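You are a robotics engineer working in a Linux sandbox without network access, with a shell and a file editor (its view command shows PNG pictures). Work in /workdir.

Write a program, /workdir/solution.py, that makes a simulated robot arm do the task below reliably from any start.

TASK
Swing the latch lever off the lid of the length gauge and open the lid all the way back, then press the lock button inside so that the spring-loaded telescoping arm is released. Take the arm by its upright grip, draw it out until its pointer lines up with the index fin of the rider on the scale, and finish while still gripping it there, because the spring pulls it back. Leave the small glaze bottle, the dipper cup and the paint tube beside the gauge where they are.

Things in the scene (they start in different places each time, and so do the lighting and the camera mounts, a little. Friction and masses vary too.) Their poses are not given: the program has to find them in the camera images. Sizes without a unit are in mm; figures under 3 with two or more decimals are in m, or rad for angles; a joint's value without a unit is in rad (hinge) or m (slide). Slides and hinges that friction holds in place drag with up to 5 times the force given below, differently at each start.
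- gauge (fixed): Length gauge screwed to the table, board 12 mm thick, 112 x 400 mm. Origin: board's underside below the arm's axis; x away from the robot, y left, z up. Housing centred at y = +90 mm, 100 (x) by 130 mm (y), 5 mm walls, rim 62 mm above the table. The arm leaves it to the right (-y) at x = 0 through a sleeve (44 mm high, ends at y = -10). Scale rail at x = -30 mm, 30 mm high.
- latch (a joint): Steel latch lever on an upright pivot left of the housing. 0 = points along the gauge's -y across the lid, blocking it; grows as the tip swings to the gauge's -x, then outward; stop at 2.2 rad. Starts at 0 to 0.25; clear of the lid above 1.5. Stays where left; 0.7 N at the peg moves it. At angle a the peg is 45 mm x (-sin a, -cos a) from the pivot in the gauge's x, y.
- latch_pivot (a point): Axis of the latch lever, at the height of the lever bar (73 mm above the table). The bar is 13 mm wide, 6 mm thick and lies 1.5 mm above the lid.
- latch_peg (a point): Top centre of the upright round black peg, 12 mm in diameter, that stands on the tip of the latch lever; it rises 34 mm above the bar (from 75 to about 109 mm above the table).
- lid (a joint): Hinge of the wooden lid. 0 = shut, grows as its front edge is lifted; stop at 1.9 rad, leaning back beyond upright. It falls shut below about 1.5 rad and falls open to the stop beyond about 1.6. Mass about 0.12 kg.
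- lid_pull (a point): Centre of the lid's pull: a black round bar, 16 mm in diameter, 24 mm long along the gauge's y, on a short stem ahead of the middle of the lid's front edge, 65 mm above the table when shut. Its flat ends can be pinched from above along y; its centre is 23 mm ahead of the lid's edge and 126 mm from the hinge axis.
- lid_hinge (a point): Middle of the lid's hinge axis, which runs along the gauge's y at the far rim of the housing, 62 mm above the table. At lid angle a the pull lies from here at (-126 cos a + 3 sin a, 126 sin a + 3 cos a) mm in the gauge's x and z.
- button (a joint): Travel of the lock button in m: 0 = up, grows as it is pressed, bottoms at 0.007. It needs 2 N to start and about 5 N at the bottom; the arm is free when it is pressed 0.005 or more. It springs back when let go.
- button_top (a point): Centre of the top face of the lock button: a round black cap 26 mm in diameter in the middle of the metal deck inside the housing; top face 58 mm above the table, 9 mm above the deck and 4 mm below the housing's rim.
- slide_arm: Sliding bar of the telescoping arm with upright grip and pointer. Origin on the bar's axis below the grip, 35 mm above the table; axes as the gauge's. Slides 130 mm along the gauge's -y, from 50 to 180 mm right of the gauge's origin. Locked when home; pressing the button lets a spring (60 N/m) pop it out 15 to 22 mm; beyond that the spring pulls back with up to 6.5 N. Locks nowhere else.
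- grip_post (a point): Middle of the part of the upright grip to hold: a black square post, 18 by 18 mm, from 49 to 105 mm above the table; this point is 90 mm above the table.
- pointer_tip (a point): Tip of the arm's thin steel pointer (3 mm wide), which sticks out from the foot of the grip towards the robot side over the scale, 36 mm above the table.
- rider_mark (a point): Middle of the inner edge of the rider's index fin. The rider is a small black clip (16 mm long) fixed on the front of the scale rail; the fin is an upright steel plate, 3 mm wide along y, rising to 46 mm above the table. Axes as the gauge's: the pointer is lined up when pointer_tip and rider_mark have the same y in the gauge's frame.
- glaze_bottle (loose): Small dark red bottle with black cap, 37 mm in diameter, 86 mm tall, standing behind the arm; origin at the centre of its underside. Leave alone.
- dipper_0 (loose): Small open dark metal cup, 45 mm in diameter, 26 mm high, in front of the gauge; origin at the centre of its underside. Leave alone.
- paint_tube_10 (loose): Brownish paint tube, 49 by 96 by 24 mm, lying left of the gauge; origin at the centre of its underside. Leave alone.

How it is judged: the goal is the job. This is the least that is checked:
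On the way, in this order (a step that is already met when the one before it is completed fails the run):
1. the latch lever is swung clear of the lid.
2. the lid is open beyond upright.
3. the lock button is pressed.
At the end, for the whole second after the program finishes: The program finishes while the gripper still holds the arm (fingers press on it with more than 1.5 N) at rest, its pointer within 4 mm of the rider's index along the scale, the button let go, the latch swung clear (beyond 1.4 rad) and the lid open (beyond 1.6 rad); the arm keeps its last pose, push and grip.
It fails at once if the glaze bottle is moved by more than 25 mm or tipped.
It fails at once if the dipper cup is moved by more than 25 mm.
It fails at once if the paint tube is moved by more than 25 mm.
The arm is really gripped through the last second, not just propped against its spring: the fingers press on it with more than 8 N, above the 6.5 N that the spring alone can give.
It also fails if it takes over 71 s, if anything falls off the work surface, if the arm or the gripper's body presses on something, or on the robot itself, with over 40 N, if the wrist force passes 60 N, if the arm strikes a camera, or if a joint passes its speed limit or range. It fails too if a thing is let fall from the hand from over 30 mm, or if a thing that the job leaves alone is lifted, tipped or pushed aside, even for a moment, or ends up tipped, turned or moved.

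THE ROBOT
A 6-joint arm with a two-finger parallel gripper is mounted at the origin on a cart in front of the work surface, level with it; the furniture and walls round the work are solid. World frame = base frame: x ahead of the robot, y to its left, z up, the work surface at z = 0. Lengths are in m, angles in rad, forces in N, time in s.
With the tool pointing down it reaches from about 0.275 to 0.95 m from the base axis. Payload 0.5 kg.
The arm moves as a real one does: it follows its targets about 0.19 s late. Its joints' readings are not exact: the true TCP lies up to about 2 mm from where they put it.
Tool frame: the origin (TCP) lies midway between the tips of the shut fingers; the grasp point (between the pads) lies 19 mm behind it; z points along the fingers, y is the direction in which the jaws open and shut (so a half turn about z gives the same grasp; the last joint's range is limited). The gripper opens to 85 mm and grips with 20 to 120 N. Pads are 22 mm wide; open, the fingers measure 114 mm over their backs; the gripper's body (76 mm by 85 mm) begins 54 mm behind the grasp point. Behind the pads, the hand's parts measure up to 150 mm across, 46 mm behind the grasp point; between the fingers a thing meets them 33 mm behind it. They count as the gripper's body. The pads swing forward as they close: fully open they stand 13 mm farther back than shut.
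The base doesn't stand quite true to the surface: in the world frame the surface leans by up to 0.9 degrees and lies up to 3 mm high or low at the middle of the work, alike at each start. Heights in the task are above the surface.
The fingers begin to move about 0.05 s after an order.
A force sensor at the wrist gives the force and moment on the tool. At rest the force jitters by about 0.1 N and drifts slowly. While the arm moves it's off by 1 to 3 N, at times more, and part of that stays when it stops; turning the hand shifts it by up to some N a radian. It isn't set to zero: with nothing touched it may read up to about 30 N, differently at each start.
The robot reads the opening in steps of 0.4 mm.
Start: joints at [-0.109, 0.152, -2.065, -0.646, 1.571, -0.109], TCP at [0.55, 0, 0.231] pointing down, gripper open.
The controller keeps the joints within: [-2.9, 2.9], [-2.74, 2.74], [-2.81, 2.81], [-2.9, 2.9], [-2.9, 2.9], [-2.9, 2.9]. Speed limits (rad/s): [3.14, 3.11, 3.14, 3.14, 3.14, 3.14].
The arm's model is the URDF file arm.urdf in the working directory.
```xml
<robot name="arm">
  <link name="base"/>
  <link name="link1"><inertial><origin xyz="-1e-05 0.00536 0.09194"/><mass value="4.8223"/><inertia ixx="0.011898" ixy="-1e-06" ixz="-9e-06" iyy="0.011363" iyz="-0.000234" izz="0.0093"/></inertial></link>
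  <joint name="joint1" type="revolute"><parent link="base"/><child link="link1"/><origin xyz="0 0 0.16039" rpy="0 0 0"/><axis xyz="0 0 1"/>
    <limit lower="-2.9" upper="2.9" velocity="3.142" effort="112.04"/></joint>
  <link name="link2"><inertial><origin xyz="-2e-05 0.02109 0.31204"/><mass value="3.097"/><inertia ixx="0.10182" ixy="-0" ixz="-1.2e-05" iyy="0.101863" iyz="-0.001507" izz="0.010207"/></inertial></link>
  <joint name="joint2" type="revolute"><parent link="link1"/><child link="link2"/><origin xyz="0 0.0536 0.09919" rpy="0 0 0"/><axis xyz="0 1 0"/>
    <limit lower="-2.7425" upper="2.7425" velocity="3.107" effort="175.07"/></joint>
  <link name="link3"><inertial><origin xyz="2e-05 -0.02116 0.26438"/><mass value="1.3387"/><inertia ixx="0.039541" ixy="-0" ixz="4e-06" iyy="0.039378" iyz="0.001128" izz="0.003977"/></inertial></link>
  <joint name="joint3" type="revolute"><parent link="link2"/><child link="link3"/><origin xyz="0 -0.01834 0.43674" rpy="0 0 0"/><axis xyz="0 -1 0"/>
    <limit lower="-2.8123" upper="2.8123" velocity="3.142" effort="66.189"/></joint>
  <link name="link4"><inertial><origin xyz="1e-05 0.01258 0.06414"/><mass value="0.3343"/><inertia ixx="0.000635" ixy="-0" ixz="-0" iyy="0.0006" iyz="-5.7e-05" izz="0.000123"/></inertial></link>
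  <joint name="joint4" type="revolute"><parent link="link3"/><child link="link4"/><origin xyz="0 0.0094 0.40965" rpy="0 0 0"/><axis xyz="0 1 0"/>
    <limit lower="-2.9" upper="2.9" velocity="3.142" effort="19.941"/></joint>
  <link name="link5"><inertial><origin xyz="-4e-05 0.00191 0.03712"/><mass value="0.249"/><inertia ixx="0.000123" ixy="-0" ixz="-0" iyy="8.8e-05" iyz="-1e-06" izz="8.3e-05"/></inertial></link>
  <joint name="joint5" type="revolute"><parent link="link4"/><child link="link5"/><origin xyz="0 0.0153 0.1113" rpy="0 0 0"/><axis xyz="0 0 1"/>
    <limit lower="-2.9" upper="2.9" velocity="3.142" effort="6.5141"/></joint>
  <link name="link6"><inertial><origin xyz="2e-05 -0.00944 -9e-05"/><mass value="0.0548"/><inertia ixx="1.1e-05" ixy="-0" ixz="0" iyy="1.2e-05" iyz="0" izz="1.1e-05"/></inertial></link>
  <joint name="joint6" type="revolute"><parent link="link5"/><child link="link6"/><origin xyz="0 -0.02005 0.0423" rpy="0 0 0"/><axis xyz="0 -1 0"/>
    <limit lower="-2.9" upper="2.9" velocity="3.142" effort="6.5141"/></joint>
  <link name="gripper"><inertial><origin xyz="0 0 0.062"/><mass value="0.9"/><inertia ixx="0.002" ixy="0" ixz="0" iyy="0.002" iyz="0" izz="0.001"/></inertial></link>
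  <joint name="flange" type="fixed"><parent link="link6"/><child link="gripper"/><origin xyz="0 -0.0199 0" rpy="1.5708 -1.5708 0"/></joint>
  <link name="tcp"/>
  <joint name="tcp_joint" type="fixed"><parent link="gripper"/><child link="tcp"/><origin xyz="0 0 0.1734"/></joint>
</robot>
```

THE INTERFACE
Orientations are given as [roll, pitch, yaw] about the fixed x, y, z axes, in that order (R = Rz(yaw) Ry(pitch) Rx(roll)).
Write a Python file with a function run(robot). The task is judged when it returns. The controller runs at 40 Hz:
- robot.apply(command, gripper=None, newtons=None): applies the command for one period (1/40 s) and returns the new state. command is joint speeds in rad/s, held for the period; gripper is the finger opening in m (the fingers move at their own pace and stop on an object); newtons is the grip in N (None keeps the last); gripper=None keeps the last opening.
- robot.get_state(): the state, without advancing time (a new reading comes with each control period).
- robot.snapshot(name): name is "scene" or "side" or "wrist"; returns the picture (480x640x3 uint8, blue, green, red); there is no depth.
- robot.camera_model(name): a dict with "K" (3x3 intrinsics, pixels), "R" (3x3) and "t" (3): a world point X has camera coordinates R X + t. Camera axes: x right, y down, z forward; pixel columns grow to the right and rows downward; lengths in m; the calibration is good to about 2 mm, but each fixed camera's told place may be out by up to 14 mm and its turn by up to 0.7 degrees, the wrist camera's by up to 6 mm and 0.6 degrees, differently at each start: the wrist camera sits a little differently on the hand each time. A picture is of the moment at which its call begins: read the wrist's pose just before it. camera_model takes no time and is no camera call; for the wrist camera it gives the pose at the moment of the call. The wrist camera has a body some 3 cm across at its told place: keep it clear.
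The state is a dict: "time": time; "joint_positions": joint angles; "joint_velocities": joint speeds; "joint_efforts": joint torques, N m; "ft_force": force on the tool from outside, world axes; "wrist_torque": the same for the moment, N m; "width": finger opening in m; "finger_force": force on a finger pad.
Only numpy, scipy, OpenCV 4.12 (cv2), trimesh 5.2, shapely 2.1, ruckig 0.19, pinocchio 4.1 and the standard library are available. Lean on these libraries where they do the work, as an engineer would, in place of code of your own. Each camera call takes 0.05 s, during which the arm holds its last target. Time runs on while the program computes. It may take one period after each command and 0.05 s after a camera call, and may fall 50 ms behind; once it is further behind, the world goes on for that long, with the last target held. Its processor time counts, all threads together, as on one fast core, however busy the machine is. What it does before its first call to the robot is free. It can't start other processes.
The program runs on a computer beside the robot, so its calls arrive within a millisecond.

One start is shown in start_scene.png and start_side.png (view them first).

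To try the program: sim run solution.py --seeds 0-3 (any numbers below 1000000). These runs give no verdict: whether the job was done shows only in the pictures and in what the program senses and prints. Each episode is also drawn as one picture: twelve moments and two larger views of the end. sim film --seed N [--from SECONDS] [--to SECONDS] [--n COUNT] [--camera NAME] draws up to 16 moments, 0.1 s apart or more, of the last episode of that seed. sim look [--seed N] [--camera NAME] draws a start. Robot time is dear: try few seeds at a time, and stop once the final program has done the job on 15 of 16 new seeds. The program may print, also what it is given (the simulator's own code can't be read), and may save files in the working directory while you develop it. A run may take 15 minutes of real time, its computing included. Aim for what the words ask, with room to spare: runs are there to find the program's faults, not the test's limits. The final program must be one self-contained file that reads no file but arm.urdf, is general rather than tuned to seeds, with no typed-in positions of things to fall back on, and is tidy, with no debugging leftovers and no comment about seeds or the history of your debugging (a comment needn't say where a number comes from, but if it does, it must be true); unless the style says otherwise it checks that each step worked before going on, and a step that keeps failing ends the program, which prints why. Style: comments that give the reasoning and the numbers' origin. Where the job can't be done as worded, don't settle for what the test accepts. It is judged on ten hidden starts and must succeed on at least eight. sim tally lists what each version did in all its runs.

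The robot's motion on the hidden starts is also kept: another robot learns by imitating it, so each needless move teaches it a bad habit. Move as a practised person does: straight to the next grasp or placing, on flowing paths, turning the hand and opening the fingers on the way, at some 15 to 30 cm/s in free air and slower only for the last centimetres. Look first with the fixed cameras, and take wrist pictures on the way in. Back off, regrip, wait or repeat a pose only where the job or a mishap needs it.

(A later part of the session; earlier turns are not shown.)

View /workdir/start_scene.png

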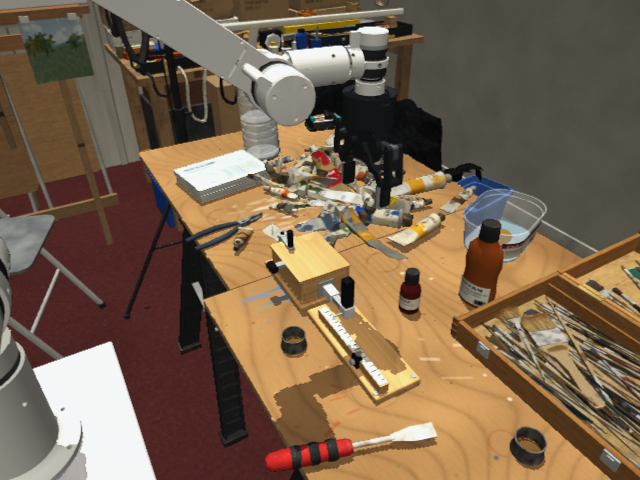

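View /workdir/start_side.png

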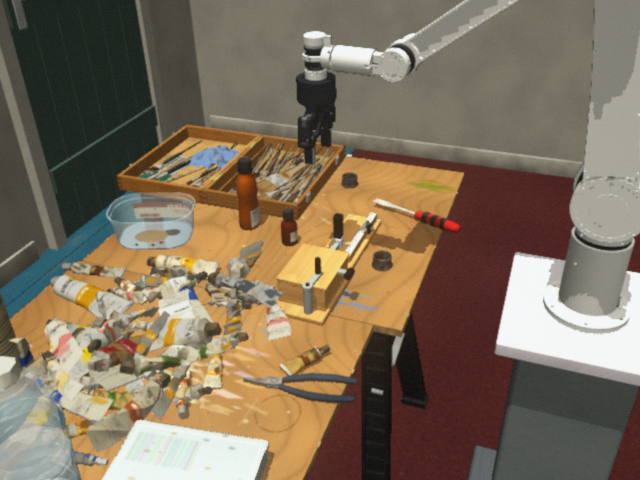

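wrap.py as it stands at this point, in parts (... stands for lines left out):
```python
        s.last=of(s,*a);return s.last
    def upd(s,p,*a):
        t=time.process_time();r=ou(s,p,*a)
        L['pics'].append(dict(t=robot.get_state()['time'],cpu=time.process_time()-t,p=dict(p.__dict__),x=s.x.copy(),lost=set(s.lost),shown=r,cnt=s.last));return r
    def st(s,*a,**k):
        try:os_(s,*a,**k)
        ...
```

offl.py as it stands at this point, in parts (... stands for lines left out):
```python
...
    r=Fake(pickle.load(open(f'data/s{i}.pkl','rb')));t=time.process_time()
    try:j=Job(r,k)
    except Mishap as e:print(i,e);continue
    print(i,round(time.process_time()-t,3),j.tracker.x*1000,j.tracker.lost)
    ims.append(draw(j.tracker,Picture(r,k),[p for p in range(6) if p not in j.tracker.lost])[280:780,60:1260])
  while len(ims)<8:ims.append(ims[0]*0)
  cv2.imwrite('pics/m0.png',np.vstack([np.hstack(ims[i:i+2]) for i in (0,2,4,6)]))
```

```bash
cd /workdir; python3 - <<'E'
s=open('solution.py').read()
def R(a,b,n=1):
    global s
    assert s.count(a)>=1,a
    s=s.replace(a,b)
def between(a,b,new):
    global s
    i=s.index(a);j=s.index(b,i);s=s[:i]+new+s[j:]
R("import pinocchio as pin\n","import pinocchio as pin\nfrom scipy.ndimage import uniform_filter1d\n")
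R("LATCH, LID, ARM, RIDER, BASE, HAND = range(6)   # rigid parts; the first four have a coordinate","LATCH, LID, ARM, BASE, HAND = range(5)      # rigid parts; the first three have a coordinate")
between("    (RIDER, None, BLACK","    (BASE, None, WOOD","")
R("arm and rider by their y","the arm by its y")
R('''latch, lid, arm and rider (indexed by
    the part), the gauge's pose and the correction to the camera's told pose."""''','''latch, lid and arm (indexed by the
    part), the gauge's pose and the correction to the camera's told pose."""''')
R("slice(4, 10), slice(10, 16)","slice(3, 9), slice(9, 15)")
R("1e-4, 1e-4, 0.003, 0.01","1e-4, 1e-4, 0.01");R("np.r_[[0] * 4,","np.r_[[0] * 3,")
R(", RIDER: np.arange(-190, -55, 1.5) * MM","");R("np.zeros(16)","np.zeros(15)");R("np.eye(16)","np.eye(15)");R("minlength=6","minlength=5")
R("        self.lost = {RIDER}                      # parts whose coordinate is not known\n","        self.lost = set()                        # parts whose coordinate is not known\n        self.rider_readings = []\n")
R("(LATCH, LID, ARM, RIDER)]","(LATCH, LID, ARM)]")
R("""        # Capped, so that the rider's bright fin in front of its lip counts for little.
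        brightness = np.minimum(picture.sample(picture.pixels(points)).max(2), 100)
""","""        brightness = picture.sample(picture.pixels(points)).max(2)
""")
between("        if visible[RIDER] >= 12","        return shown","        self.read_rider(picture)\n")
R("    def update(self, picture, reaches=(6, 3, 2)):",'''    def read_rider(self, picture):
        """Notes the rider's y if the picture shows both ends of its black lip on the white
        scale.  The lip is 16 mm long and the fin stands in its middle."""
        frames = self.parts_in_camera(self.x, picture)
        eye = np.linalg.inv(frames[BASE])[:3, 3]
        if ARM in self.lost or eye[0] + 34 * MM < 0.25 * eye[2]:
            return   # the post might pass for the lip; from above, the fin hides the lip's end
        y = np.arange(-200, -55, 0.5)   # mm; two samples to the mm
        # One line just inside the lip's edge, at half its height, and one over the bare scale.
        lines = np.array([[(x, along, z) for along in y] for x, z in ((-33.8, 31.6), (-27, 30.3))])
        points = transform(frames[BASE], lines * MM)
        visible = self.in_view(picture, frames, points[0], np.argmax(SOLID_PART == BASE))
        # In logarithms the step from scale to lip is the same in light and shade.
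        lip, bare = np.log(picture.sample(picture.pixels(points)).mean(2) + 10)
        middles = np.arange(26, len(y) - 26)
        inner, outer = np.arange(7, 15), np.arange(19, 26)   # 3.5 to 7 and 9.5 to 12.5 mm out

        def mean(line, offsets):
            return line[middles[:, None] + offsets].mean(1)

        contrast = np.minimum.reduce([mean(lip, outer) - mean(lip, inner),
                                      mean(lip, -outer) - mean(lip, -inner),
                                      mean(bare - lip, np.r_[-inner, inner])])   # not a shadow
        contrast[mean(visible, np.arange(-22, 23)) < 1] = 0
        if contrast.max() < 0.5:
            return
        near_end, slope = np.arange(10, 23), np.gradient(lip)
        middle = middles[contrast.argmax()]
        low, high = (y[middle + side * near_end[(side * slope[middle + side * near_end]).argmax()]]
                     for side in (-1, 1))
        if 14.5 < high - low < 20:   # seen at a slant its thickness adds up to 3 mm
            self.rider_readings.append((low + high) / 2 * MM)

    def update(self, picture, reaches=(6, 3, 2)):''')
R("ACCELERATION = 0.9       # m/s^2; the arm's lag then cuts bends by no more than some 5 mm","ACCELERATION = 1.1       # m/s^2; the arm's lag then cuts bends by less than 10 mm")
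R("TURN_LENGTH = 0.15 ","TURN_LENGTH = 0.12 ")
R("BUMP_FORCE = 20          # N; thrice the spring's pull, and half of what the arm may press with","BUMP_FORCE = 28          # N; well above what the job needs, well below the 40 N allowed")
R("np.linspace(0, 1, 60)[:, None]","np.linspace(0, 1, 200)[:, None]")
R("    squared = np.r_[0,","    bend = uniform_filter1d(bend, 5)   # the arm's lag rounds a sharp corner over 5 mm at least\n    squared = np.r_[0,")
between("        events, give = list(events)","            if events and","""        events, drift = list(events), np.zeros(3)
        for place, share in zip(*timed(pieces)):
            # Friction in its joints takes the arm up to 4 mm off the path, at some 5 N per mm.
            # Yielding by 0.8 mm/s per N relieves that in 0.25 s; the proportional share makes up
            # for the arm's lag.  Forces under 2 N may be the sensor's error.
            rate = 0.8 * MM * (self.force - np.clip(self.force, -2, 2)) * yield_along
            drift += rate * DT
            self.step(place + station(drift + 0.1 * rate), guard)
""")
R("        self.force = np.zeros(3)\n\n    @property","        self.force = np.zeros(3)\n        self.grip, self.trail = None, []   # width of what is held, and the way it has come\n\n    @property")
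R("        reading = self.gauge","        if self.grip:\n            self.trail.append(self.actual())\n        reading = self.gauge")
R("        self.opening, self.newtons = opening, newtons\n","        self.opening, self.newtons, self.grip = opening, newtons, None\n")
R("""close on the {name}")
""","""close on the {name}")
        self.grip, self.trail = width, [self.actual()]
""")
between("        opening, goal = 24","        lead =","        opening, goal = 20 * MM, 1.87      # midway between clear (1.5) and the stop (2.2)\n")
R("""        hand.fingers(opening)
""","""        hand.fingers(40 * MM)   # room for the arm's error on the way down
""")
R("""                           0.14)],
                    [(0.25, self.look), (0.45, self.look)])""","""                           0.17)],
                    [(0.25, self.look), (0.42, self.look), (0.55, lambda: hand.fingers(opening))])""")
R("""        angles = np.linspace(0, 1.87, 90)
        hand.follow([track([on_pull(a) for a in angles], 0.17)], yield_along=(1, 1, 1))""","""        arc = np.array([on_pull(angle) for angle in np.linspace(0, 1.87, 200)])
        arc[:, :3] += (hand.actual() - grasp)[:3]   # from where the pull was really taken
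        hand.follow([track(arc, 0.15)], yield_along=(1, 1, 1))""")
R("""            self.confirm(RIDER, np.isfinite, "the rider is not seen", None)
""","""            if not tracker.rider_readings:
                raise Mishap("the rider is not seen")
""")
R("        error = tracker.x[RIDER] - hand.place[1]","        rider = np.median(tracker.rider_readings)\n        error = rider - hand.place[1]")
R("error = tracker.x[RIDER] - (","error = rider - (")
between("        if hand.holds(18 * MM) and","        hand.fingers(max(","""        if hand.grip and hand.holds(hand.grip):   # let go, the lid would fall or the arm snap back
            hand.follow([track(hand.trail[::-1], 0.08)], yield_along=(1, 1, 1), guard=False)
            hand.arrive(3 * MM)
""")
open('solution.py','w').write(s)
s=open('wrap.py').read();R("cnt=s.last","cnt=s.last,rider=list(s.rider_readings)");open('wrap.py','w').write(s)
s=open('show.py').read();R("*p['cnt'])","*p['cnt'],np.array(p['rider'])*1000)");R("range(5)","range(4)");R("for i in range(0,len(S)-1,int(sys.argv[2])):","for i in range(0,len(S)-1,int(sys.argv[2])):\n    if len(sys.argv)>3 and not float(sys.argv[3])<S[i,0]<float(sys.argv[4]):continue");open('show.py','w').write(s)
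s=open('offl.py').read();R("j.tracker.lost)\n","j.tracker.rider_readings)\n");R("range(6)","range(5)");open('offl.py','w').write(s)
E
python3 offl.py | grep -v '^   '
cat solution.py wrap.py > dev.py; sim run dev.py --seeds 1;  python3 show.py 43239 3 
```

```text
0 0.114 [ 86.3  -0.  -50.1 526.   19.7  -1.9  16.4   4.1  53.6   2.6   3.1  -2.3  -2.9  -5.   -3.8] [np.float64(-0.12675)]
1 0.099 [ 79.9  -0.  -50.  538.8 -55.7  -3.    8.5   5.4  21.9  -3.4   2.1  -1.9  -2.8  -4.2  -2. ] [np.float64(-0.13175)]
2 0.1 [ 20.4   0.  -50.1 525.4   0.4  -2.5   7.4   3.4 -27.5   1.1   3.8   0.3  -2.3  -0.4   4.1] [np.float64(-0.13025)]
3 0.1 [ 10.    0.  -50.  503.6 -41.5  -2.6  13.3   8.4 -84.1   0.8  -0.   -4.1  -2.7  -4.   -1.4] []
4 0.096 [ 115.9   -0.   -50.1  504.7   -0.5   -2.5    8.9    8.  -107.4    0.5   -2.6    2.5   -1.4   -3.3   -3.7] []
5 0.097 [ 141.4   -0.   -50.1  531.8   49.5   -1.7   11.4    5.7 -182.7    1.9   -4.6   -0.4    0.6   -1.8    2.9] [np.float64(-0.14325000000000002)]
6 0.096 [ 159.8   -0.   -50.1  521.4  -24.5   -2.8   10.4    8.2 -150.1    2.3    0.8   -5.6   -3.3   -3.    -2.1] [np.float64(-0.12925)]
7 0.094 [  48.1   -0.   -50.   523.4   62.8   -1.7    8.9    5.7 -197.8   -1.2    0.1   -3.1   -2.3   -2.9   -2.6] [np.float64(-0.1165)]
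seed 1: ran (21.76 s, 0.08 s of it while the program computed)
  peaks (forces smoothed over 0.04 s; joint_speed as a share of its limit): {'wrist_N': 21.3, 'joint_speed': 0.48}
  printed:
    Trying again: the pointer does not settle at the rider's index.
    Done: the pointer is 0.3 mm from the rider's index.
    key 43239
seed 1 drawn, picture: /workdir/pics/film_11_1.png
1 run
0.23 0.011 [ 79.   -0.  -50.  538.8 -55.7  -3.    8.6   5.3  22.3  -3.3   2.1  -1.8  -2.7  -4.2  -1.7] set() [103 110  58 194   0] [ 91 100  54 184   0] [-131.8]
0.78 0.01 [ 79.3  -0.  -50.  539.2 -55.6  -3.1   9.4   4.3  22.   -3.5   2.   -1.8  -3.8  -3.2  -1.9] set() [103  75  58 168   0] [ 99  68  53 159   0] [-131.8 -131.5]
1.08 0.009 [ 79.6  -0.  -50.  539.4 -55.5  -3.1   9.9   3.5  21.4  -3.6   1.9  -1.7  -4.5  -2.8  -2.1] set() [95 66  0 75  0] [91 61  0 64  0] [-131.8 -131.5]
3.56 0.008 [ 78.9  -0.  -50.  539.2 -54.7  -3.   11.1   3.   19.4  -3.9   1.9  -1.5  -5.2  -1.1  -3.4] {0} [ 0 98  0 58  0] [ 0 90  0 55  0] [-131.8 -131.5]
3.76 0.009 [1820.8   -0.   -50.   538.9  -54.8   -2.9   10.7    2.9   18.9   -3.9    2.    -1.6   -4.9   -1.    -3.8] set() [ 93 114  21  73   0] [ 84 103   9  68   0] [-131.8 -131.5]
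7.03 0.01 [1821.4 1892.   -50.1  539.1  -55.1   -2.9   10.9    3.6   17.9   -4.1    2.1   -1.5   -4.1   -0.5   -5.1] set() [ 0 57 41 91  0] [ 0 51 39 72  0] [-131.8 -131.5]
8.96 0.011 [1821.5 1892.6  -66.5  538.9  -55.4   -3.1   10.6    4.    17.6   -4.1    2.2   -1.6   -3.9   -0.4   -5.3] set() [ 29  37  58 116   0] [26 32 49 88  0] [-131.8 -131.5]
9.16 0.012 [1821.5 1893.3  -66.6  538.8  -55.2   -2.9   10.3    3.6   17.8   -4.1    2.2   -1.6   -3.8   -0.7   -5.5] set() [ 37  59  58 189   0] [ 31  28  55 162   0] [-131.8 -131.5 -131.5]
11.38 0.01 [1821.6 1893.4 -129.9  538.5  -55.7   -3.     9.6    4.1   16.7   -4.     2.3   -1.6   -3.4   -1.    -6.4] set() [  0   0   6 143   0] [  0   0   5 122   0] [-131.8 -131.5 -131.5]
12.06 0.009 [1821.7 1893.6 -133.   538.5  -55.8   -3.1    9.7    3.8   16.6   -4.     2.3   -1.6   -3.3   -1.    -6.5] set() [  0   0   5 143   0] [  0   0   5 126   0] [-131.8 -131.5 -131.5]
12.78 0.008 [1821.8 1893.7 -133.1  538.4  -55.9   -3.2    9.8    3.5   16.6   -4.1    2.3   -1.6   -3.3   -1.    -6.5] set() [  0   0   5 143   0] [  0   0   5 136   0] [-131.8 -131.5 -131.5]
13.53 0.007 [1821.8 1893.8 -133.1  538.4  -55.9   -3.2    9.8    3.3   16.6   -4.1    2.3   -1.6   -3.3   -1.    -6.5] set() [  0   0   5 143   0] [  0   0   5 136   0] [-131.8 -131.5 -131.5]
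16.71 0.013 [1831.4 1893.9  -70.   538.7  -55.6   -3.1    9.2    4.1   15.9   -4.1    2.5   -1.6   -2.6   -1.1   -7.4] {1} [ 95   0  58 223   0] [ 82   0  55 190   0] [-131.8 -131.5 -131.5]
17.31 0.014 [1829.8 1893.8  -70.1  538.6  -55.6   -3.1    9.2    4.2   16.    -4.1    2.5   -1.6   -2.6   -1.1   -7.4] {1} [ 95   0  58 238   0] [ 88   0  52 200   0] [-131.8 -131.5 -131.5]
17.48 0.013 [1830.3 1893.9  -70.1  538.6  -55.7   -3.     9.4    4.    16.    -4.1    2.5   -1.6   -2.6   -1.1   -7.4] {1} [ 72   0  58 223   0] [ 67   0  56 176   0] [-131.8 -131.5 -131.5 -131.8]
19.63 0.009 [1830.8 1893.9 -130.2  538.6  -55.9   -3.1    9.4    3.9   15.9   -4.1    2.5   -1.6   -2.5   -1.1   -7.6] {1} [  0   0   6 143   0] [  0   0   5 128   0] [-131.8 -131.5 -131.5 -131.8]
20.36 0.012 [1831.  1893.9 -131.3  538.5  -55.9   -3.2    9.4    3.7   15.8   -4.1    2.5   -1.6   -2.5   -1.1   -7.6] {1} [  0   0   6 144   0] [  0   0   6 128   0] [-131.8 -131.5 -131.5 -131.8]
0.26 [ 10.6  57.8 233. ] [ 10.7  57.6 233.2] [-1.3  0.2] v0 [-0.1  0.1 -0. ] 85.5 0
0.33 [  9.6  59.6 231.2] [ 10.7  57.6 233.2] [-1.2  0.2] v1 [-0.  -0.1  0. ] 79.7 0
0.41 [  7.4  63.9 227. ] [ 10.8  58.3 233.2] [-0.5  0.2] v1 [-0.1  0.1  0.1] 69.7 0
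0.48 [  3.9  70.4 220.4] [ 11.7  58.7 233.8] [1.4 0.5] v2 [0.2 0.2 0.2] 59.2 0
0.56 [ -0.2  78.1 212.2] [ 11.6  61.1 232.8] [5.1 0.8] v8 [0.5 0.4 1.2] 48.0 0
0.63 [ -4.3  85.9 203.7] [  9.1  66.1 228.8] [10.7  0.9] v12 [ 0.1  0.5 -0.1] 40.2 0
0.71 [ -8.3  93.5 194.7] [  5.6  72.7 222.3] [17.5  0.9] v15 [ 0.3  0.4 -0.8] 39.9 0
0.83 [-12.3 101.  185.1] [ -0.8  84.5 208.7] [29.3  0.6] v14 [-0.3  0.5 -0.3] 39.9 0
0.91 [-16.2 108.2 174.3] [ -4.   90.3 201.7] [35.4  0.5] v12 [-0.2  0.9 -0.6] 39.9 0
0.98 [-19.7 114.9 161.6] [ -6.5  96.3 194.5] [41.9  0.5] v15 [ 0.7  0.2 -0. ] 39.9 0
1.11 [-22.3 119.8 147.1] [-11.5 106.9 177.7] [52.9  0.5] v18 [-0.4  0.6  0.3] 39.9 0
1.18 [-23.4 121.8 131.5] [-14.7 111.9 166.7] [57.9  0.3] v14 [-1.   0.6 -0.8] 39.9 0
1.26 [-23.5 122.1 117.6] [-16.  115.4 156.6] [61.6  0.3] v16 [-0.   1.4  0. ] 39.9 0
1.33 [-23.5 122.1 108.3] [-16.7 117.8 144.3] [64.1  0.3] v18 [0.5 1.1 1. ] 39.9 0
1.41 [-23.5 122.1  99.3] [-17.7 119.  131.4] [65.4  0.2] v16 [0.9 1.2 0.1] 39.9 0
1.48 [-23.5 122.1  90.5] [-18.2 119.7 120. ] [66.2  0.2] v14 [ 0.9  1.4 -0.2] 34.1 0
1.56 [-24.  122.2  86. ] [-18.3 119.9 110.1] [66.5  0.2] v12 [0.1 1.2 0.1] 22.8 0
1.63 [-27.6 122.7  86. ] [-18.8 120.3 101.4] [66.6  0.2] v10 [-0.8  1.9 -0.1] 20.1 0
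1.71 [-33.7 124.1  86. ] [-20.4 120.6  95.1] [65.7  0.2] v7 [ 0.1  0.8 -0.6] 20.1 0
1.78 [-39.8 126.6  86. ] [-23.9 121.3  91.5] [63.4  0.2] v6 [-0.   0.9 -0.3] 20.1 0
1.86 [-45.5 129.9  86. ] [-28.2 122.5  89.3] [59.7  0.1] v6 [ 1.5 -0.3  2.8] 20.1 2
1.93 [-50.6 134.   86. ] [-32.6 124.1  88.2] [55.3  0.2] v8 [ 3.  -2.3  2.6] 20.1 2
2.01 [-55.1 138.8  86. ] [-38.1 126.5  87.6] [50.5  0.1] v9 [ 1.9 -4.1  1.8] 20.1 2
2.08 [-58.8 144.2  86. ] [-43.7 130.1  87.2] [45.5  0.1] v9 [ 1.4 -3.9  1.3] 20.1 2
2.16 [-61.7 150.1  86. ] [-48.8 134.5  86.9] [40.4  0.1] v9 [ 0.6 -3.5  0.5] 20.1 2
2.23 [-63.7 156.4  86. ] [-53.1 139.6  86.6] [35.2  0. ] v9 [ 1.2 -3.3  0.2] 20.1 2
2.31 [-64.8 162.9  86. ] [-56.6 145.2  86.4] [30.  0.] v9 [ 0.6 -3.3  1. ] 20.1 1
2.38 [-64.9 169.4  86. ] [-59.2 151.3  86.3] [24.8  0. ] v9 [-0.4 -3.   0.8] 20.1 1
2.46 [-64.1 175.9  86. ] [-60.9 157.6  86.2] [19.6  0. ] v9 [-1.1 -3.4  0.2] 20.1 1
2.53 [-62.6 181.4  86. ] [-62.1 164.   86.1] [14.5  0. ] v9 [-1.2 -2.1  0.5] 20.1 1
2.61 [-61.8 183.8  86. ] [-63.  170.2  86.3] [9.5 0.1] v8 [ 1.3 -1.3 -0.8] 20.1 1
2.68 [-61.7 184.   86. ] [-62.7 175.4  87. ] [5.5 0.2] v5 [ 0.2 -2.  -1.3] 20.1 1
2.76 [-61.7 184.   86. ] [-62.1 178.7  87.5] [3.  0.3] v3 [-0.5 -2.  -1.1] 20.1 1
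2.83 [-61.7 184.   86. ] [-61.7 180.5  87.6] [1.5 0.3] v2 [-0.3 -1.7 -1.4] 20.1 1
2.91 [-61.7 184.   89.1] [-61.5 181.6  87.6] [0.7 0.3] v1 [-0.8 -1.8 -1.1] 20.1 1
2.98 [-61.7 184.   98.4] [-61.4 182.3  87.6] [0.3 0.1] v1 [-0.5 -1.9 -0.7] 20.1 1
3.06 [-61.7 184.  112.5] [-62.  182.7  88.2] [ 0.1 -0.2] v5 [ 1.1 -2.1 -1.9] 20.1 1
3.13 [-62.2 180.8 123.3] [-63.1 182.9  93.7] [ 0.  -0.5] v13 [ 0.1 -1.9 -2.7] 20.1 1
3.21 [-63.6 171.4 131.9] [-62.9 183.  104.1] [ 0.  -0.4] v15 [ 0.7 -2.  -3.1] 20.1 1
3.28 [-66.  155.5 137.1] [-62.6 181.9 115.7] [ 0.2 -0.1] v16 [ 0.6  1.  -1.1] 20.1 0
3.36 [-69.  135.8 136.9] [-62.1 175.1 126. ] [0.4 0.1] v19 [-0.9  1.3 -0.5] 25.9 0
3.43 [-71.8 117.2 130.9] [-60.7 162.9 134.4] [0.4 0.6] v21 [0.7 0.8 1.1] 37.2 0
3.51 [-74.  103.  120.2] [-62.1 146.9 136.9] [0.4 0.7] v23 [-0.   0.7  1.4] 45.7 0
3.63 [-75.4  93.9 106. ] [-66.7 121.2 131.2] [0.3 0.6] v17 [ 0.  -0.2 -0.7] 46.1 0
3.71 [-76.   90.3  90.9] [-67.6 110.5 125.5] [0.3 0.8] v17 [-0.1 -0.  -0. ] 46.1 0
3.83 [-76.   90.   80.7] [-69.6  98.9 108. ] [0.2 0.6] v15 [ 0.1 -0.1 -0.3] 46.1 0
3.91 [-76.   90.   71.7] [-70.6  95.6  98.1] [0.2 0.5] v12 [-0.6 -0.  -0.5] 46.1 0
3.98 [-76.   90.   62.7] [-70.7  94.   89.3] [0.2 0.5] v12 [-0.6  0.3 -0.7] 46.1 0
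4.06 [-76.   90.   54.6] [-70.6  93.2  80.6] [0.2 0.6] v12 [ 0.1  0.7 -0.2] 46.1 0
4.13 [-76.  90.  52.] [-70.7  92.9  71.7] [0.2 0.6] v11 [ 0.4  0.4 -0. ] 46.1 0
4.21 [-76.  90.  52.] [-71.3  92.7  63.8] [0.2 0.4] v8 [ 0.4  0.1 -0.3] 46.1 0
4.28 [-76.  90.  52.] [-72.3  92.4  58.5] [0.2 0.3] v5 [ 0.2  0.2 -0.5] 46.1 0
4.36 [-76.  90.  52.] [-73.3  91.8  55.8] [0.2 0.2] v2 [-0.   0.1  0.3] 43.7 0
4.43 [-76.  90.  52.] [-73.7  91.2  54.8] [0.1 0.3] v1 [-0.3  0.   0.4] 32.9 0
4.51 [-76.  90.  52.] [-73.9  90.   54.5] [0.  0.3] v0 [-2.  -2.3  3.9] 23.2 28
4.58 [-73.9  90.   58.2] [-73.9  89.9  54.5] [0.  0.3] v0 [-3.  -1.1  7. ] 23.2 28
4.66 [-73.1  90.   67.7] [-73.9  89.9  54.5] [0.  0.3] v1 [ 0.6 -1.   6.3] 23.2 28
4.73 [-70.6  90.   78.4] [-74.   89.9  56.8] [0.  0.1] v6 [ 9.  -1.6 -1. ] 23.2 27
4.81 [-67.2  90.   89.2] [-73.7  89.9  62.7] [-0.  -0.2] v11 [ 8.3 -1.5 -3.1] 23.2 26
4.88 [-63.3  90.   99.7] [-72.7  89.9  71.1] [-0.  -0.3] v12 [ 5.7 -1.6 -3.3] 23.2 26
4.96 [-58.6  90.  109.8] [-71.   89.9  80.4] [-0.  -0.4] v13 [ 2.3 -1.7 -3.3] 23.2 26
5.03 [-53.1  90.  119.6] [-68.4  89.8  90. ] [-0.  -0.5] v13 [-0.2 -0.9 -2.3] 23.2 26
5.11 [-46.7  90.  128.8] [-64.9  89.8  99.3] [-0.  -0.7] v13 [-2.6  0.5 -1.7] 23.2 27
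5.18 [-39.7  90.  137.4] [-60.7  89.7 108.4] [-0.  -0.8] v13 [-5.7  1.3  0.4] 23.2 27
5.26 [-32.3  90.1 145.3] [-55.8  89.7 117. ] [-0.  -0.9] v13 [-9.9  3.7  2. ] 23.2 27
5.33 [-24.6  90.3 152.8] [-50.   89.6 125.3] [-0.1 -1. ] v14 [-15.1   4.6   6.7] 23.2 28
5.41 [-16.5  90.5 159.8] [-43.1  89.5 133.5] [-0.1 -1. ] v16 [-17.7   5.    9.7] 23.2 28
5.48 [ -7.6  90.7 166. ] [-34.5  89.5 142.1] [-0.1 -0.8] v17 [-14.7   5.3  10.1] 23.2 28
5.56 [  2.6  90.9 170.7] [-24.9  89.5 150.3] [-0.1 -0.6] v16 [-7.3  4.9  5.6] 23.2 28
5.63 [ 13.8  91.  173.4] [-15.4  89.5 157.7] [-0.1 -0.4] v14 [  8.2   4.6 -15.7] 23.2 24
5.71 [ 25.3  91.1 174.8] [ -6.1  89.5 163.3] [-0.1 -0.4] v16 [  2.3   3.5 -10.2] 23.2 26
5.78 [ 36.1  91.2 177.2] [  5.4  89.5 168.6] [-0.1 -0.2] v17 [-2.6  3.7 -0.8] 23.2 27
5.86 [ 47.1  91.2 178.1] [ 17.1  89.5 172.7] [-0.1 -0. ] v16 [-3.6  3.   2.9] 23.2 27
5.93 [ 58.2  91.3 178. ] [ 28.5  89.4 175.4] [-0.1  0.1] v15 [-3.7  3.2  3.6] 23.2 27
6.01 [ 69.3  91.3 176.8] [ 39.8  89.4 177.1] [-0.1  0.1] v15 [-3.9  2.6  4.2] 23.2 27
6.08 [ 80.3  91.3 174.9] [ 51.1  89.4 177.8] [-0.1  0.1] v15 [-2.4  2.2  5. ] 23.2 27
6.16 [ 87.8  91.4 172.8] [ 62.3  89.3 177.4] [-0.1  0.2] v15 [-2.   3.1  4.2] 23.2 28
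6.23 [ 89.6  91.5 172.4] [ 72.8  89.3 176.2] [-0.1  0.2] v12 [-1.9  3.4  4.8] 23.2 28
6.31 [ 89.6  91.5 172.4] [ 80.7  89.3 174.7] [-0.2  0.2] v8 [-1.1  2.1  4.7] 23.2 28
6.38 [ 89.6  91.5 172.4] [ 85.2  89.4 173.6] [-0.2  0.1] v4 [-1.2  1.   4.2] 23.2 28
6.46 [ 89.6  91.5 172.4] [ 87.2  89.4 173.1] [-0.1  0.1] v1 [-1.1 -0.4  3.7] 23.2 28
6.53 [ 89.6  91.5 172.4] [ 87.9  89.8 172.6] [-0.1  0. ] v1 [-0.2 -0.5  1. ] 29.4 0
6.61 [ 86.7  91.4 173.2] [ 88.6  90.4 172.6] [-0.1  0. ] v1 [-0.1  0.1  0.5] 39.5 0
6.68 [ 78.   91.3 175.3] [ 88.6  90.8 172.6] [-0.   0.1] v1 [-0.2  0.1  0.3] 39.9 0
6.76 [ 63.3  91.  177.8] [ 88.2  90.9 173.1] [-0.   0.6] v6 [ 0.8 -0.3  0.8] 39.9 0
6.83 [ 43.7  90.7 177.9] [ 81.6  91.5 173.7] [-0.   1.6] v14 [ 0.8  0.3 -0.8] 39.9 0
6.91 [ 27.2  90.4 173.1] [ 69.8  92.7 175.2] [0.1 3.2] v19 [ 0.5  0.1 -0.1] 39.9 0
6.98 [ 15.4  90.3 163.5] [ 54.7  93.5 175.6] [0.2 5.3] v21 [-0.7  0.2  0.8] 30.6 0
7.11 [  7.   90.1 148.3] [ 30.7  93.6 169. ] [0.2 8.1] v16 [-1.2  0.9  0.9] 11.6 0
7.18 [  2.2  90.  127.9] [ 21.9  93.5 163.5] [0.3 9.5] v12 [-1.1  1.   0.5] 0.8 0
7.26 [  0.4  90.  107. ] [ 16.   93.3 155.2] [ 0.3 11. ] v19 [-0.7 -0.3  1.2] 0.0 0
7.33 [ 0.  90.  88.6] [ 11.   93.1 139.7] [ 0.3 11.8] v26 [-1.1 -0.6  1.6] 0.0 0
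7.41 [ 0.  90.  76.4] [  7.2  92.9 120.4] [ 0.3 12. ] v26 [ 0.3 -0.3 -0.2] 0.0 0
7.48 [ 0.  90.  68.7] [  4.7  92.9 101.8] [ 0.2 12. ] v22 [ 1.5  0.2 -0.4] 0.0 0
7.56 [ 0.  90.  61.6] [ 3.1 92.8 87.1] [ 0.2 12. ] v16 [ 1.1 -0.1 -1.4] 0.0 0
7.63 [ 0.  90.  58.2] [ 2.7 92.8 76.6] [ 0.2 12. ] v11 [ 1.1  0.2 -1.3] 0.0 0
7.71 [ 0.  90.  55.2] [ 2.5 92.7 68.9] [ 0.2 12.1] v8 [ 1.4 -0.  -0.8] 0.0 0
7.78 [ 0.  90.  53.1] [ 2.3 92.5 63.6] [ 0.2 12.2] v6 [ 1.4 -0.2 -0.2] 0.0 0
7.86 [ 0.  90.  52.6] [ 2.2 92.1 59.9] [ 0.2 12.2] v4 [0.7 1.1 0.9] -0.0 1
7.93 [ 0. 90. 52.] [ 2.2 92.  57.5] [ 0.1 12.3] v2 [0.8 2.7 2.6] -0.0 2
8.01 [ 0.  90.  51.4] [ 2.2 91.8 56.1] [ 0.1 12.4] v2 [1.2 4.  3.6] -0.0 2
8.08 [ 0.  90.  50.8] [ 2.1 91.4 55. ] [ 0.1 12.4] v1 [1.6 4.3 3.6] -0.0 2
8.16 [ 0.  90.  50.2] [ 2.1 91.1 54.1] [ 0.1 12.4] v1 [2.4 4.5 3.8] -0.0 2
8.23 [ 0.  90.  49.6] [ 2.2 91.  53.6] [ 0.1 12.4] v0 [-0.4  5.9  8.8] -0.0 6
8.31 [ 0.  90.  52.7] [ 2.2 91.  53.5] [ 0.1 12.5] v0 [-4.5  6.5 15.1] -0.0 9
8.38 [ 0. 90. 62.] [ 2.2 91.  53.5] [ 0.1 12.5] v0 [-4.5  6.4 16.2] -0.0 8
8.46 [ 0.  89.9 77.4] [ 1.7 90.8 53.9] [ 0.  12.3] v4 [1.8 4.6 7.7] -0.0 2
8.53 [ 0.  86.  95.2] [ 0.5 90.1 58.3] [-0.  11.8] v11 [3.4 2.3 1.8] -0.0 1
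8.61 [  0.   75.7 112.5] [-1.2 88.7 68.2] [-0.  11.4] v18 [ 1.6  1.8 -1.8] 0.0 0
8.68 [  0.   60.8 127. ] [-2.2 84.6 82.4] [ 0. 11.] v22 [ 1.6  1.4 -1.7] 0.0 0
8.76 [  0.   43.3 138.3] [-4.  76.6 97.1] [ 0.1 10.2] v24 [ 1.8  0.9 -1.4] 9.7 0
8.83 [  0.   24.3 146.6] [ -3.8  64.6 111.8] [0.1 9.4] v26 [ 2.   0.5 -0.8] 20.9 0
8.91 [  0.    4.3 152. ] [ -2.9  49.5 124.7] [0.1 8.4] v26 [ 0.7  0.2 -1.1] 32.1 0
9.03 [  0.  -16.3 153.9] [ -1.8  22.3 139.9] [-0.   6.6] v20 [ 1.4 -0.2 -0.9] 49.5 0
9.11 [  0.  -36.7 151.3] [ -2.2   8.  144.2] [-0.   5.4] v22 [ 1.5  0.2 -0.5] 49.9 0
9.23 [  0.  -52.5 143.9] [ -2.2 -18.4 147.1] [-0.1  3.5] v19 [ 2.   0.1 -0.2] 49.9 0
9.31 [  0.  -62.7 132.9] [ -1.7 -32.  147.8] [-0.1  2.7] v18 [ 1.9  0.6 -0.1] 49.9 0
9.38 [  0.  -67.9 118.3] [ -1.  -44.8 144.1] [-0.1  1.9] v18 [ 0.8 -0.   0. ] 49.9 0
9.46 [  0.  -68.5 106.2] [ -0.6 -55.2 135.3] [-0.1  1.1] v19 [ 1.4  0.5 -0.3] 49.9 0
9.53 [  0.  -68.5  95.7] [ -1.2 -61.8 123. ] [-0.1  0.4] v18 [ 1.2  0.1 -0.8] 49.9 0
9.61 [  0.  -68.5  85.2] [ -1.5 -65.3 110.9] [-0.1 -0. ] v15 [ 1.1  0.6 -0.5] 49.9 0
9.68 [  0.  -68.5  75.5] [ -0.7 -67.3 100.4] [-0.1 -0.1] v13 [ 1.7 -0.1 -0.7] 49.9 0
9.76 [  0.  -68.5  71.4] [  0.5 -68.6  90.7] [-0.1 -0. ] v12 [ 1.8  0.2 -0.4] 49.9 0
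9.83 [  0.  -68.5  71. ] [  0.9 -69.1  81.9] [-0.1 -0.1] v10 [ 2.1 -0.1 -0.4] 49.9 0
9.91 [  0.  -68.5  71. ] [  0.4 -69.   75.8] [-0.  -0.1] v5 [-0.3  0.2 -0.2] 49.9 0
9.98 [  0.  -68.5  71. ] [  0.3 -68.9  73.2] [-0.  -0.1] v1 [-0.3  0.3 -0.5] 44.1 0
10.06 [  0.  -68.5  71. ] [  0.6 -69.1  72.8] [-0.  0.] v1 [-0.1  0.3  0.1] 32.9 0
10.13 [  0.  -68.5  71. ] [  1.  -69.2  72.9] [-0.   0.1] v0 [-0.5 -0.1  0.9] 21.7 1
10.21 [  0.  -69.1  71.2] [  1.1 -69.3  72.9] [-0.   0.2] v0 [-2.7  0.6  5. ] 17.4 45
10.28 [ -0.1 -74.   71.5] [  1.1 -69.3  73. ] [-0.   0.2] v0 [-2.9  0.1  5.1] 17.4 45
10.36 [ -0.1 -84.9  71.7] [  1.  -70.2  72.9] [0.1 0.2] v3 [-0.3  0.9  6. ] 17.4 46
10.43 [  0.2 -96.9  71.8] [  1.  -73.9  73. ] [0.1 0.3] v9 [6.  1.9 3.7] 17.4 45
10.51 [   0.6 -108.9   71.7] [  1.  -81.4  72.9] [0.1 0.4] v12 [5.9 2.  3.4] 17.4 45
10.58 [   0.5 -120.8   72.1] [  1.  -91.2  72.9] [0.1 0.4] v14 [2.6 3.  6.1] 17.4 46
10.66 [   0.4 -129.2   72.5] [   1.  -102.1   72.9] [0.1 0.3] v15 [1.1 3.2 7. ] 17.4 46
10.73 [   0.4 -131.5   72.8] [   0.9 -112.6   72.9] [0.1 0.3] v12 [1.8 3.3 5.6] 17.4 45
10.81 [   0.4 -131.5   72.8] [   0.9 -120.8   72.9] [0.1 0.3] v8 [3.3 4.3 3.4] 17.4 45
10.88 [   0.4 -131.5   72.8] [   0.9 -125.7   72.9] [0.  0.2] v4 [4.  4.  2.3] 17.4 45
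10.96 [   0.4 -131.5   72.8] [   0.9 -128.    72.9] [0.  0.2] v2 [5.3 4.1 1.2] 17.4 45
11.03 [   0.4 -131.5   72.8] [   0.8 -129.1   72.9] [0.1 0.2] v1 [5.9 4.1 0.4] 17.4 45
11.11 [   0.4 -131.5   72.8] [   0.8 -129.5   72.9] [0.1 0.2] v0 [6.2 4.3 0. ] 17.4 45
11.18 [   0.4 -131.5   72.8] [   0.8 -129.7   72.9] [0.1 0.2] v0 [ 6.4  4.3 -0.3] 17.4 45
11.26 [   0.4 -131.5   72.8] [   0.8 -129.8   72.9] [0.1 0.2] v0 [ 6.4  4.2 -0.3] 17.4 45
11.33 [   0.4 -131.5   72.8] [   0.8 -129.9   72.9] [0.1 0.2] v0 [ 6.4  4.2 -0.4] 17.4 45
11.46 [   1.  -133.1   72.8] [   0.8 -129.9   72.9] [0.1 0.2] v0 [ 6.2  4.2 -0.2] 17.4 45
11.53 [   1.1 -133.1   72.8] [   0.9 -130.3   72.9] [0.1 0.2] v1 [4.7 4.  1.3] 17.4 45
11.61 [   1.1 -133.1   72.8] [   0.9 -130.9   72.9] [0.1 0.2] v1 [2.7 4.3 2.9] 17.4 45
11.68 [   1.1 -133.1   72.8] [   0.9 -131.4   72.9] [0.1 0.1] v1 [1.6 4.1 3.6] 17.4 45
11.76 [   1.1 -133.1   72.8] [   0.9 -131.9   72.9] [0.1 0.1] v1 [0.5 4.2 4.1] 17.4 45
11.83 [   1.1 -133.1   72.8] [   0.9 -132.3   72.9] [0.  0.1] v1 [-0.5  4.2  4.4] 17.4 45
11.91 [   1.1 -133.1   72.8] [   0.9 -132.7   72.9] [0.  0.1] v0 [-1.3  4.3  4.8] 17.4 45
11.98 [   1.1 -133.1   72.8] [   0.9 -132.9   72.9] [0. 0.] v0 [-1.9  4.1  4.9] 17.4 45
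12.11 [   1.  -132.    73.1] [   0.9 -133.1   72.9] [-0.  0.] v0 [-2.8  4.   5. ] 17.4 45
12.18 [   1.  -131.7   73.2] [   0.9 -133.1   72.9] [-0.  0.] v0 [-3.1  4.1  5.1] 17.4 45
12.26 [   1.  -131.7   73.2] [   0.9 -133.1   72.9] [-0.  0.] v0 [-3.2  4.2  5.2] 17.4 45
12.33 [   1.  -131.7   73.2] [   0.9 -133.1   72.9] [-0.  0.] v0 [-3.1  4.1  5.2] 17.4 45
12.41 [   1.  -131.7   73.2] [   0.9 -133.1   72.9] [-0.  0.] v0 [-3.2  4.1  5.2] 17.4 45
12.48 [   1.  -131.7   73.2] [   0.9 -133.1   72.9] [-0.  0.] v0 [-3.2  4.   5.2] 17.4 45
12.56 [   1.  -131.7   73.2] [   0.9 -133.1   72.9] [-0.  0.] v0 [-3.1  4.1  5.1] 17.4 45
12.63 [   1.  -131.7   73.2] [   0.9 -133.1   72.9] [-0.  0.] v0 [-3.1  4.1  5.3] 17.4 45
12.71 [   1.  -131.7   73.2] [   0.9 -133.1   72.9] [-0.  0.] v0 [-3.1  4.1  5.3] 17.4 45
12.83 [   0.9 -130.4   73.6] [   0.9 -133.1   72.9] [-0.  0.] v0 [-3.2  4.1  5.2] 17.4 45
12.91 [   0.8 -130.    73.7] [   0.9 -133.1   72.9] [-0.  0.] v0 [-3.1  4.1  5.2] 17.4 45
12.98 [   0.8 -130.    73.7] [   0.9 -133.1   72.9] [-0.1  0. ] v0 [-3.   4.1  5.2] 17.4 46
13.06 [   0.8 -130.    73.7] [   0.9 -133.1   72.9] [-0.1  0. ] v0 [-3.2  4.   5.3] 17.4 46
13.13 [   0.8 -130.    73.7] [   0.9 -133.1   72.9] [-0.1  0. ] v0 [-3.2  4.   5.4] 17.4 46
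13.21 [   0.8 -130.    73.7] [   0.9 -133.1   72.9] [-0.1  0. ] v0 [-3.2  4.   5.4] 17.4 46
13.28 [   0.8 -130.    73.7] [   0.9 -133.1   72.9] [-0.1  0. ] v0 [-3.2  4.1  5.3] 17.4 46
13.36 [   0.8 -130.    73.7] [   0.9 -133.1   72.9] [-0.1  0. ] v0 [-3.2  4.   5.3] 17.4 46
13.43 [   0.8 -130.    73.7] [   0.9 -133.1   72.9] [-0.1  0. ] v0 [-3.2  4.1  5.3] 17.4 46
13.56 [   0.8 -132.6   73.2] [   0.9 -133.1   72.9] [-0.1  0. ] v0 [-3.1  4.1  5.3] 17.4 46
13.63 [   0.7 -128.2   73.4] [   0.9 -133.1   72.9] [-0.1  0. ] v0 [-3.2  4.   5.3] 17.4 46
13.71 [   0.6 -122.1   73.6] [   0.9 -133.1   72.9] [-0.1  0. ] v0 [-3.1  4.   5.3] 17.4 46
13.78 [   0.4 -116.    74. ] [   1.  -132.4   72.8] [-0.2 -0. ] v3 [-7.2  3.   9.6] 17.4 46
13.86 [  -0.5 -110.    75.3] [   1.  -129.5   72.8] [-0.2  0. ] v6 [-10.6   2.7  14.6] 17.4 47
13.93 [  -0.4 -104.1   75.4] [   0.9 -124.2   72.9] [-0.2  0.1] v8 [-3.3  2.2  6.3] 17.4 45
14.01 [ -0.1 -98.   75. ] [   0.9 -117.9   73. ] [-0.2  0.1] v9 [ 2.9  1.7 -1.4] 17.4 44
14.08 [  0.4 -92.1  74.5] [   0.8 -110.7   73. ] [-0.1  0.2] v9 [ 8.1  1.4 -7.7] 17.4 43
14.16 [  0.9 -86.1  74. ] [   0.9 -104.1   73. ] [-0.   0.2] v8 [ 6.8  1.5 -6.1] 17.4 44
14.23 [  0.7 -80.1  74.4] [  1.  -98.2  72.9] [-0.   0.2] v8 [ 1.   0.7 -0. ] 17.4 45
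14.31 [  0.6 -74.1  74.4] [  0.9 -91.8  73. ] [-0.   0.2] v9 [ 3.2  0.2 -4.2] 17.4 44
14.38 [  1.1 -69.4  73.6] [  0.9 -85.   73.1] [0.  0.2] v9 [ 7.   0.  -9.3] 17.4 43
14.46 [  1.4 -68.8  73.3] [  1. -79.  73.] [0.  0.2] v7 [ 4.2  0.7 -6.7] 17.4 44
14.53 [  1.4 -68.8  73.3] [  1.  -74.7  73. ] [-0.   0.1] v4 [-0.3  0.5 -2.4] 17.4 44
14.61 [  1.4 -68.8  73.3] [  1.  -72.2  73. ] [-0.   0.1] v2 [-1.2  0.3 -1.7] 17.4 45
14.68 [  1.4 -68.8  73.3] [  1.  -70.8  73. ] [-0.   0.1] v1 [-2.  -0.  -1.6] 17.4 45
14.76 [  1.4 -68.8  73.3] [  1.7 -70.2  73.6] [-0.1  0.3] v1 [-0.3  0.4  0.1] 27.1 0
14.83 [  1.4 -68.8  73.3] [  1.9 -69.8  73.9] [-0.   0.3] v1 [-0.3  0.3  0.1] 32.5 0
14.91 [  1.4 -68.8  73.9] [  2.  -69.6  74. ] [-0.   0.3] v0 [-0.3  0.3  0.3] 32.5 0
14.98 [  1.4 -68.8  78.8] [  2.1 -69.5  74.1] [-0.   0.3] v1 [-0.4  0.3  0.1] 32.5 0
15.06 [  1.4 -68.8  89.3] [  2.3 -69.5  75.3] [-0.   0.4] v3 [-0.2  0.2 -0. ] 32.5 0
15.13 [  1.4 -68.8 100.5] [  1.2 -69.   78.6] [-0.   0.2] v8 [-0.3 -0.2 -0.4] 32.5 0
15.21 [  1.4 -68.8 111.8] [  0.1 -68.6  85.6] [-0.  0.] v12 [-0.5 -0.1 -1. ] 32.5 0
15.28 [  1.4 -68.8 123. ] [ -0.3 -68.3  95.3] [-0.  0.] v14 [-0.6  0.9 -0.6] 32.5 0
15.36 [  1.4 -68.8 134.3] [  0.  -68.3 106.3] [-0.   0.1] v15 [-0.1 -0.  -0.3] 32.5 0
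15.43 [  1.4 -68.8 145.5] [  0.3 -68.3 117.5] [-0.   0.2] v15 [-0.2 -0.1  0.6] 32.5 0
15.51 [  1.4 -68.8 156.8] [  0.4 -68.3 128.6] [-0.   0.2] v15 [-0.2  0.4  0.2] 32.5 0
15.58 [  1.4 -68.8 168. ] [  0.4 -68.2 139.7] [-0.   0.2] v15 [-0.6  0.1 -0.2] 32.5 0
15.66 [  0.8 -67.8 181.3] [  0.5 -68.1 150.9] [-0.   0.2] v15 [-0.7  0.5 -0.3] 32.5 0
15.73 [ -2.5 -62.5 196.5] [  0.2 -67.9 162.3] [-0.   0.2] v16 [-0.4  0.8 -0.9] 32.5 0
15.81 [ -8.9 -52.1 209.2] [ -0.9 -66.6 174.9] [-0.   0.1] v19 [ 0.2  0.2 -1.2] 32.5 0
15.88 [-18.5 -36.7 218.9] [ -3.4 -62.3 188.5] [-0.1  0.1] v21 [-0.3 -0.4 -0.3] 32.5 0
15.96 [-29.2 -19.6 224.8] [ -6.3 -54.5 203.4] [-0.1  0.4] v24 [ 0.2 -0.6  0.8] 32.5 0
16.03 [-40.1  -2.  228.1] [-12.3 -42.5 215.9] [-0.1  0.7] v26 [ 0.1 -0.9  0.9] 32.5 0
16.11 [-49.9  13.7 229.6] [-21.5 -27.3 223.8] [-0.1  0.7] v27 [-0.9 -1.2 -0.2] 32.5 0
16.18 [-56.4  24.1 229.9] [-31.7 -11.1 228.7] [-0.1  0.7] v25 [-1.3  0.9  0.5] 32.5 0
16.26 [-59.5  29.3 230. ] [-41.1   3.7 231.6] [-0.   0.6] v20 [-0.6  1.3  0.3] 32.5 0
16.33 [-60.  30. 230.] [-48.6  15.2 232.9] [0.  0.6] v14 [-0.1 -0.4  0.4] 32.5 0
16.41 [-60.  30. 230.] [-53.6  22.4 232.8] [0.1 0.5] v8 [-0.1 -0.6  0. ] 32.5 0
16.48 [-60.  30. 230.] [-56.3  26.2 232. ] [0.1 0.3] v4 [-0.3 -1.  -0.3] 32.5 0
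16.56 [-60.  30. 230.] [-57.7  27.9 231.2] [0.  0.2] v2 [-0.1 -1.1 -0.5] 32.5 0
16.63 [-60.  30. 230.] [-58.4  28.6 230.6] [-0.   0.1] v1 [ 0.1 -1.2 -0.2] 32.5 0
16.76 [-60.   30.  228.6] [-59.   29.2 230.5] [0.  0.1] v0 [ 0.  -1.3  0.1] 32.5 0
16.83 [-59.7  29.6 221.4] [-59.3  29.4 230.3] [0.  0.1] v1 [ 0.1 -1.3 -0. ] 32.5 0
16.91 [-58.1  26.9 208.4] [-59.5  29.5 229.6] [0.  0.2] v3 [ 0.2 -1.4  0. ] 32.5 0
16.98 [-53.6  19.6 194.2] [-58.1  29.2 226. ] [0.  0.6] v11 [-0.2 -1.4  1.7] 32.5 0
17.06 [-45.9   6.8 182.6] [-56.2  28.1 216.4] [0.2 0.6] v17 [-0.3 -0.8  0.6] 32.5 0
17.13 [-35.9  -9.6 174. ] [-52.8  22.9 204.1] [0.3 0.4] v21 [-0.4 -0.1  0. ] 34.8 0
17.21 [-25.6 -26.5 167. ] [-49.   13.6 190.5] [0.3 0. ] v24 [-0.4  0.1 -0.9] 45.7 0
17.33 [-15.5 -43.  158.9] [-36.3  -8.6 173.7] [ 0.3 -0.3] v24 [-0.3 -1.9 -1.6] 49.9 0
17.41 [ -7.3 -56.6 147.6] [-28.2 -21.3 166.8] [ 0.2 -0.3] v21 [-0.2 -2.1 -1.2] 49.9 0
17.53 [ -2.4 -64.6 133.9] [-15.8 -40.5 155.4] [ 0.2 -0.1] v18 [ 0.7 -1.3 -0.4] 49.9 0
17.61 [ -0.2 -68.2 117.7] [-10.7 -49.  147.3] [ 0.2 -0.1] v16 [-0.2 -1.3  0. ] 49.9 0
17.68 [  0.  -68.5 105.8] [ -6.2 -55.7 137.6] [0.2 0. ] v18 [-0.3 -1.5  0.6] 49.9 0
17.76 [  0.  -68.5  95.3] [ -3.7 -59.9 125.2] [ 0.2 -0. ] v18 [ 0.4 -1.2  0.3] 49.9 0
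17.83 [  0.  -68.5  84.8] [ -2.3 -62.3 113. ] [ 0.2 -0.1] v15 [ 0.2 -1.2 -0.3] 49.9 0
17.91 [  0.  -68.5  75.2] [ -0.5 -63.8 102.6] [0.2 0. ] v13 [ 0.6 -1.1 -0.1] 49.9 0
17.98 [  0.  -68.5  71.3] [  1.2 -64.8  92.9] [0.2 0.2] v12 [ 0.3 -1.1 -0.3] 49.9 0
18.06 [  0.  -68.5  71. ] [  1.5 -65.1  84. ] [0.2 0.1] v10 [ 0.6 -0.7 -0.4] 49.9 0
18.13 [  0.  -68.5  71. ] [  1.  -65.6  77.7] [0.2 0.1] v6 [ 0.5 -0.9 -0.5] 49.9 0
18.21 [  0.  -68.5  71. ] [  0.9 -66.4  74.6] [0.1 0.1] v2 [-0.2 -0.3  0.2] 47.6 0
18.28 [  0.  -68.5  71. ] [  1.  -67.3  73.7] [0.1 0.1] v1 [-0.1 -0.3  0.5] 36.8 0
18.36 [  0.  -68.5  71. ] [  1.1 -67.9  73.3] [0.1 0.2] v1 [-0.2 -0.4  0.5] 25.5 0
18.43 [  0.  -68.5  71. ] [  1.2 -68.6  73.3] [0.  0.2] v0 [-3.5 -1.6  6.1] 17.4 45
18.51 [ -0.3 -71.6  71.7] [  1.2 -68.9  73.3] [0.  0.2] v0 [-4.1 -0.4  7.2] 17.4 45
18.58 [ -0.2 -80.9  71.9] [  1.1 -69.5  73.3] [0.  0.3] v2 [0.  0.2 3.7] 17.4 44
18.66 [  0.2 -92.9  71.6] [  1.1 -72.   73.3] [0.1 0.4] v7 [8.3 0.9 0.4] 17.4 44
18.73 [   0.8 -104.9   71.6] [  1.1 -78.5  73.3] [0.1 0.4] v11 [6.7 0.9 1.4] 17.4 44
18.81 [   0.6 -116.9   72. ] [  1.2 -87.7  73.2] [0.1 0.4] v14 [2.4 2.3 6.8] 17.4 45
18.88 [   0.5 -127.2   72.5] [  1.2 -98.4  73.2] [0.1 0.4] v15 [1.  2.7 8.1] 17.4 45
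18.96 [   0.5 -131.3   72.7] [   1.2 -109.2   73.2] [0.1 0.3] v13 [3.  2.8 4.8] 17.4 44
19.03 [   0.6 -131.6   72.6] [   1.1 -118.5   73.2] [0.1 0.3] v10 [3.  3.1 3.7] 17.4 44
19.11 [   0.6 -131.6   72.6] [   1.1 -124.6   73.2] [0.  0.3] v5 [3.4 2.9 3.1] 17.4 44
19.18 [   0.6 -131.6   72.6] [   1.1 -127.7   73.2] [0.  0.3] v2 [3.6 2.9 2.5] 17.4 44
19.26 [   0.6 -131.6   72.6] [   1.1 -129.1   73.2] [0.  0.3] v1 [4.9 3.1 1.9] 17.4 44
19.33 [   0.6 -131.6   72.6] [   1.1 -129.7   73.2] [0.1 0.3] v0 [5.2 3.3 1.5] 17.4 44
19.41 [   0.6 -131.6   72.6] [   1.1 -130.    73.2] [0.1 0.3] v0 [5.4 3.5 1.3] 17.4 44
19.48 [   0.6 -131.6   72.6] [   1.1 -130.1   73.2] [0.1 0.3] v0 [5.4 3.3 1.2] 17.4 44
19.56 [   0.6 -131.6   72.6] [   1.1 -130.2   73.2] [0.1 0.3] v0 [5.4 3.4 1.2] 17.4 44
19.68 [   1.  -132.8   72.6] [   1.1 -130.2   73.2] [0.1 0.3] v0 [5.2 3.4 1.3] 17.4 44
19.76 [   1.  -133.    72.6] [   1.1 -130.4   73.2] [0.1 0.2] v1 [4.4 3.5 2.1] 17.4 44
19.83 [   1.  -133.    72.6] [   1.1 -130.9   73.2] [0.1 0.2] v1 [3.1 3.3 3.2] 17.4 44
19.91 [   1.  -133.    72.6] [   1.1 -131.4   73.2] [0.1 0.2] v1 [2.2 3.4 4.1] 17.4 44
19.98 [   1.  -133.    72.6] [   1.1 -131.9   73.1] [0.  0.2] v1 [0.8 3.6 5. ] 17.4 45
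20.06 [   1.  -133.    72.6] [   1.1 -132.4   73.1] [0.  0.1] v0 [-0.5  3.6  5.8] 17.4 45
20.13 [   1.  -133.    72.6] [   1.1 -132.6   73.1] [0.  0.1] v0 [-0.8  3.6  6.1] 17.4 45
20.21 [   1.  -133.    72.6] [   1.1 -132.7   73.1] [0.  0.1] v0 [-0.7  3.6  5.9] 17.4 45
20.28 [   1.  -133.    72.6] [   1.1 -132.7   73.1] [0.  0.1] v0 [-0.7  3.7  5.9] 17.4 45
```

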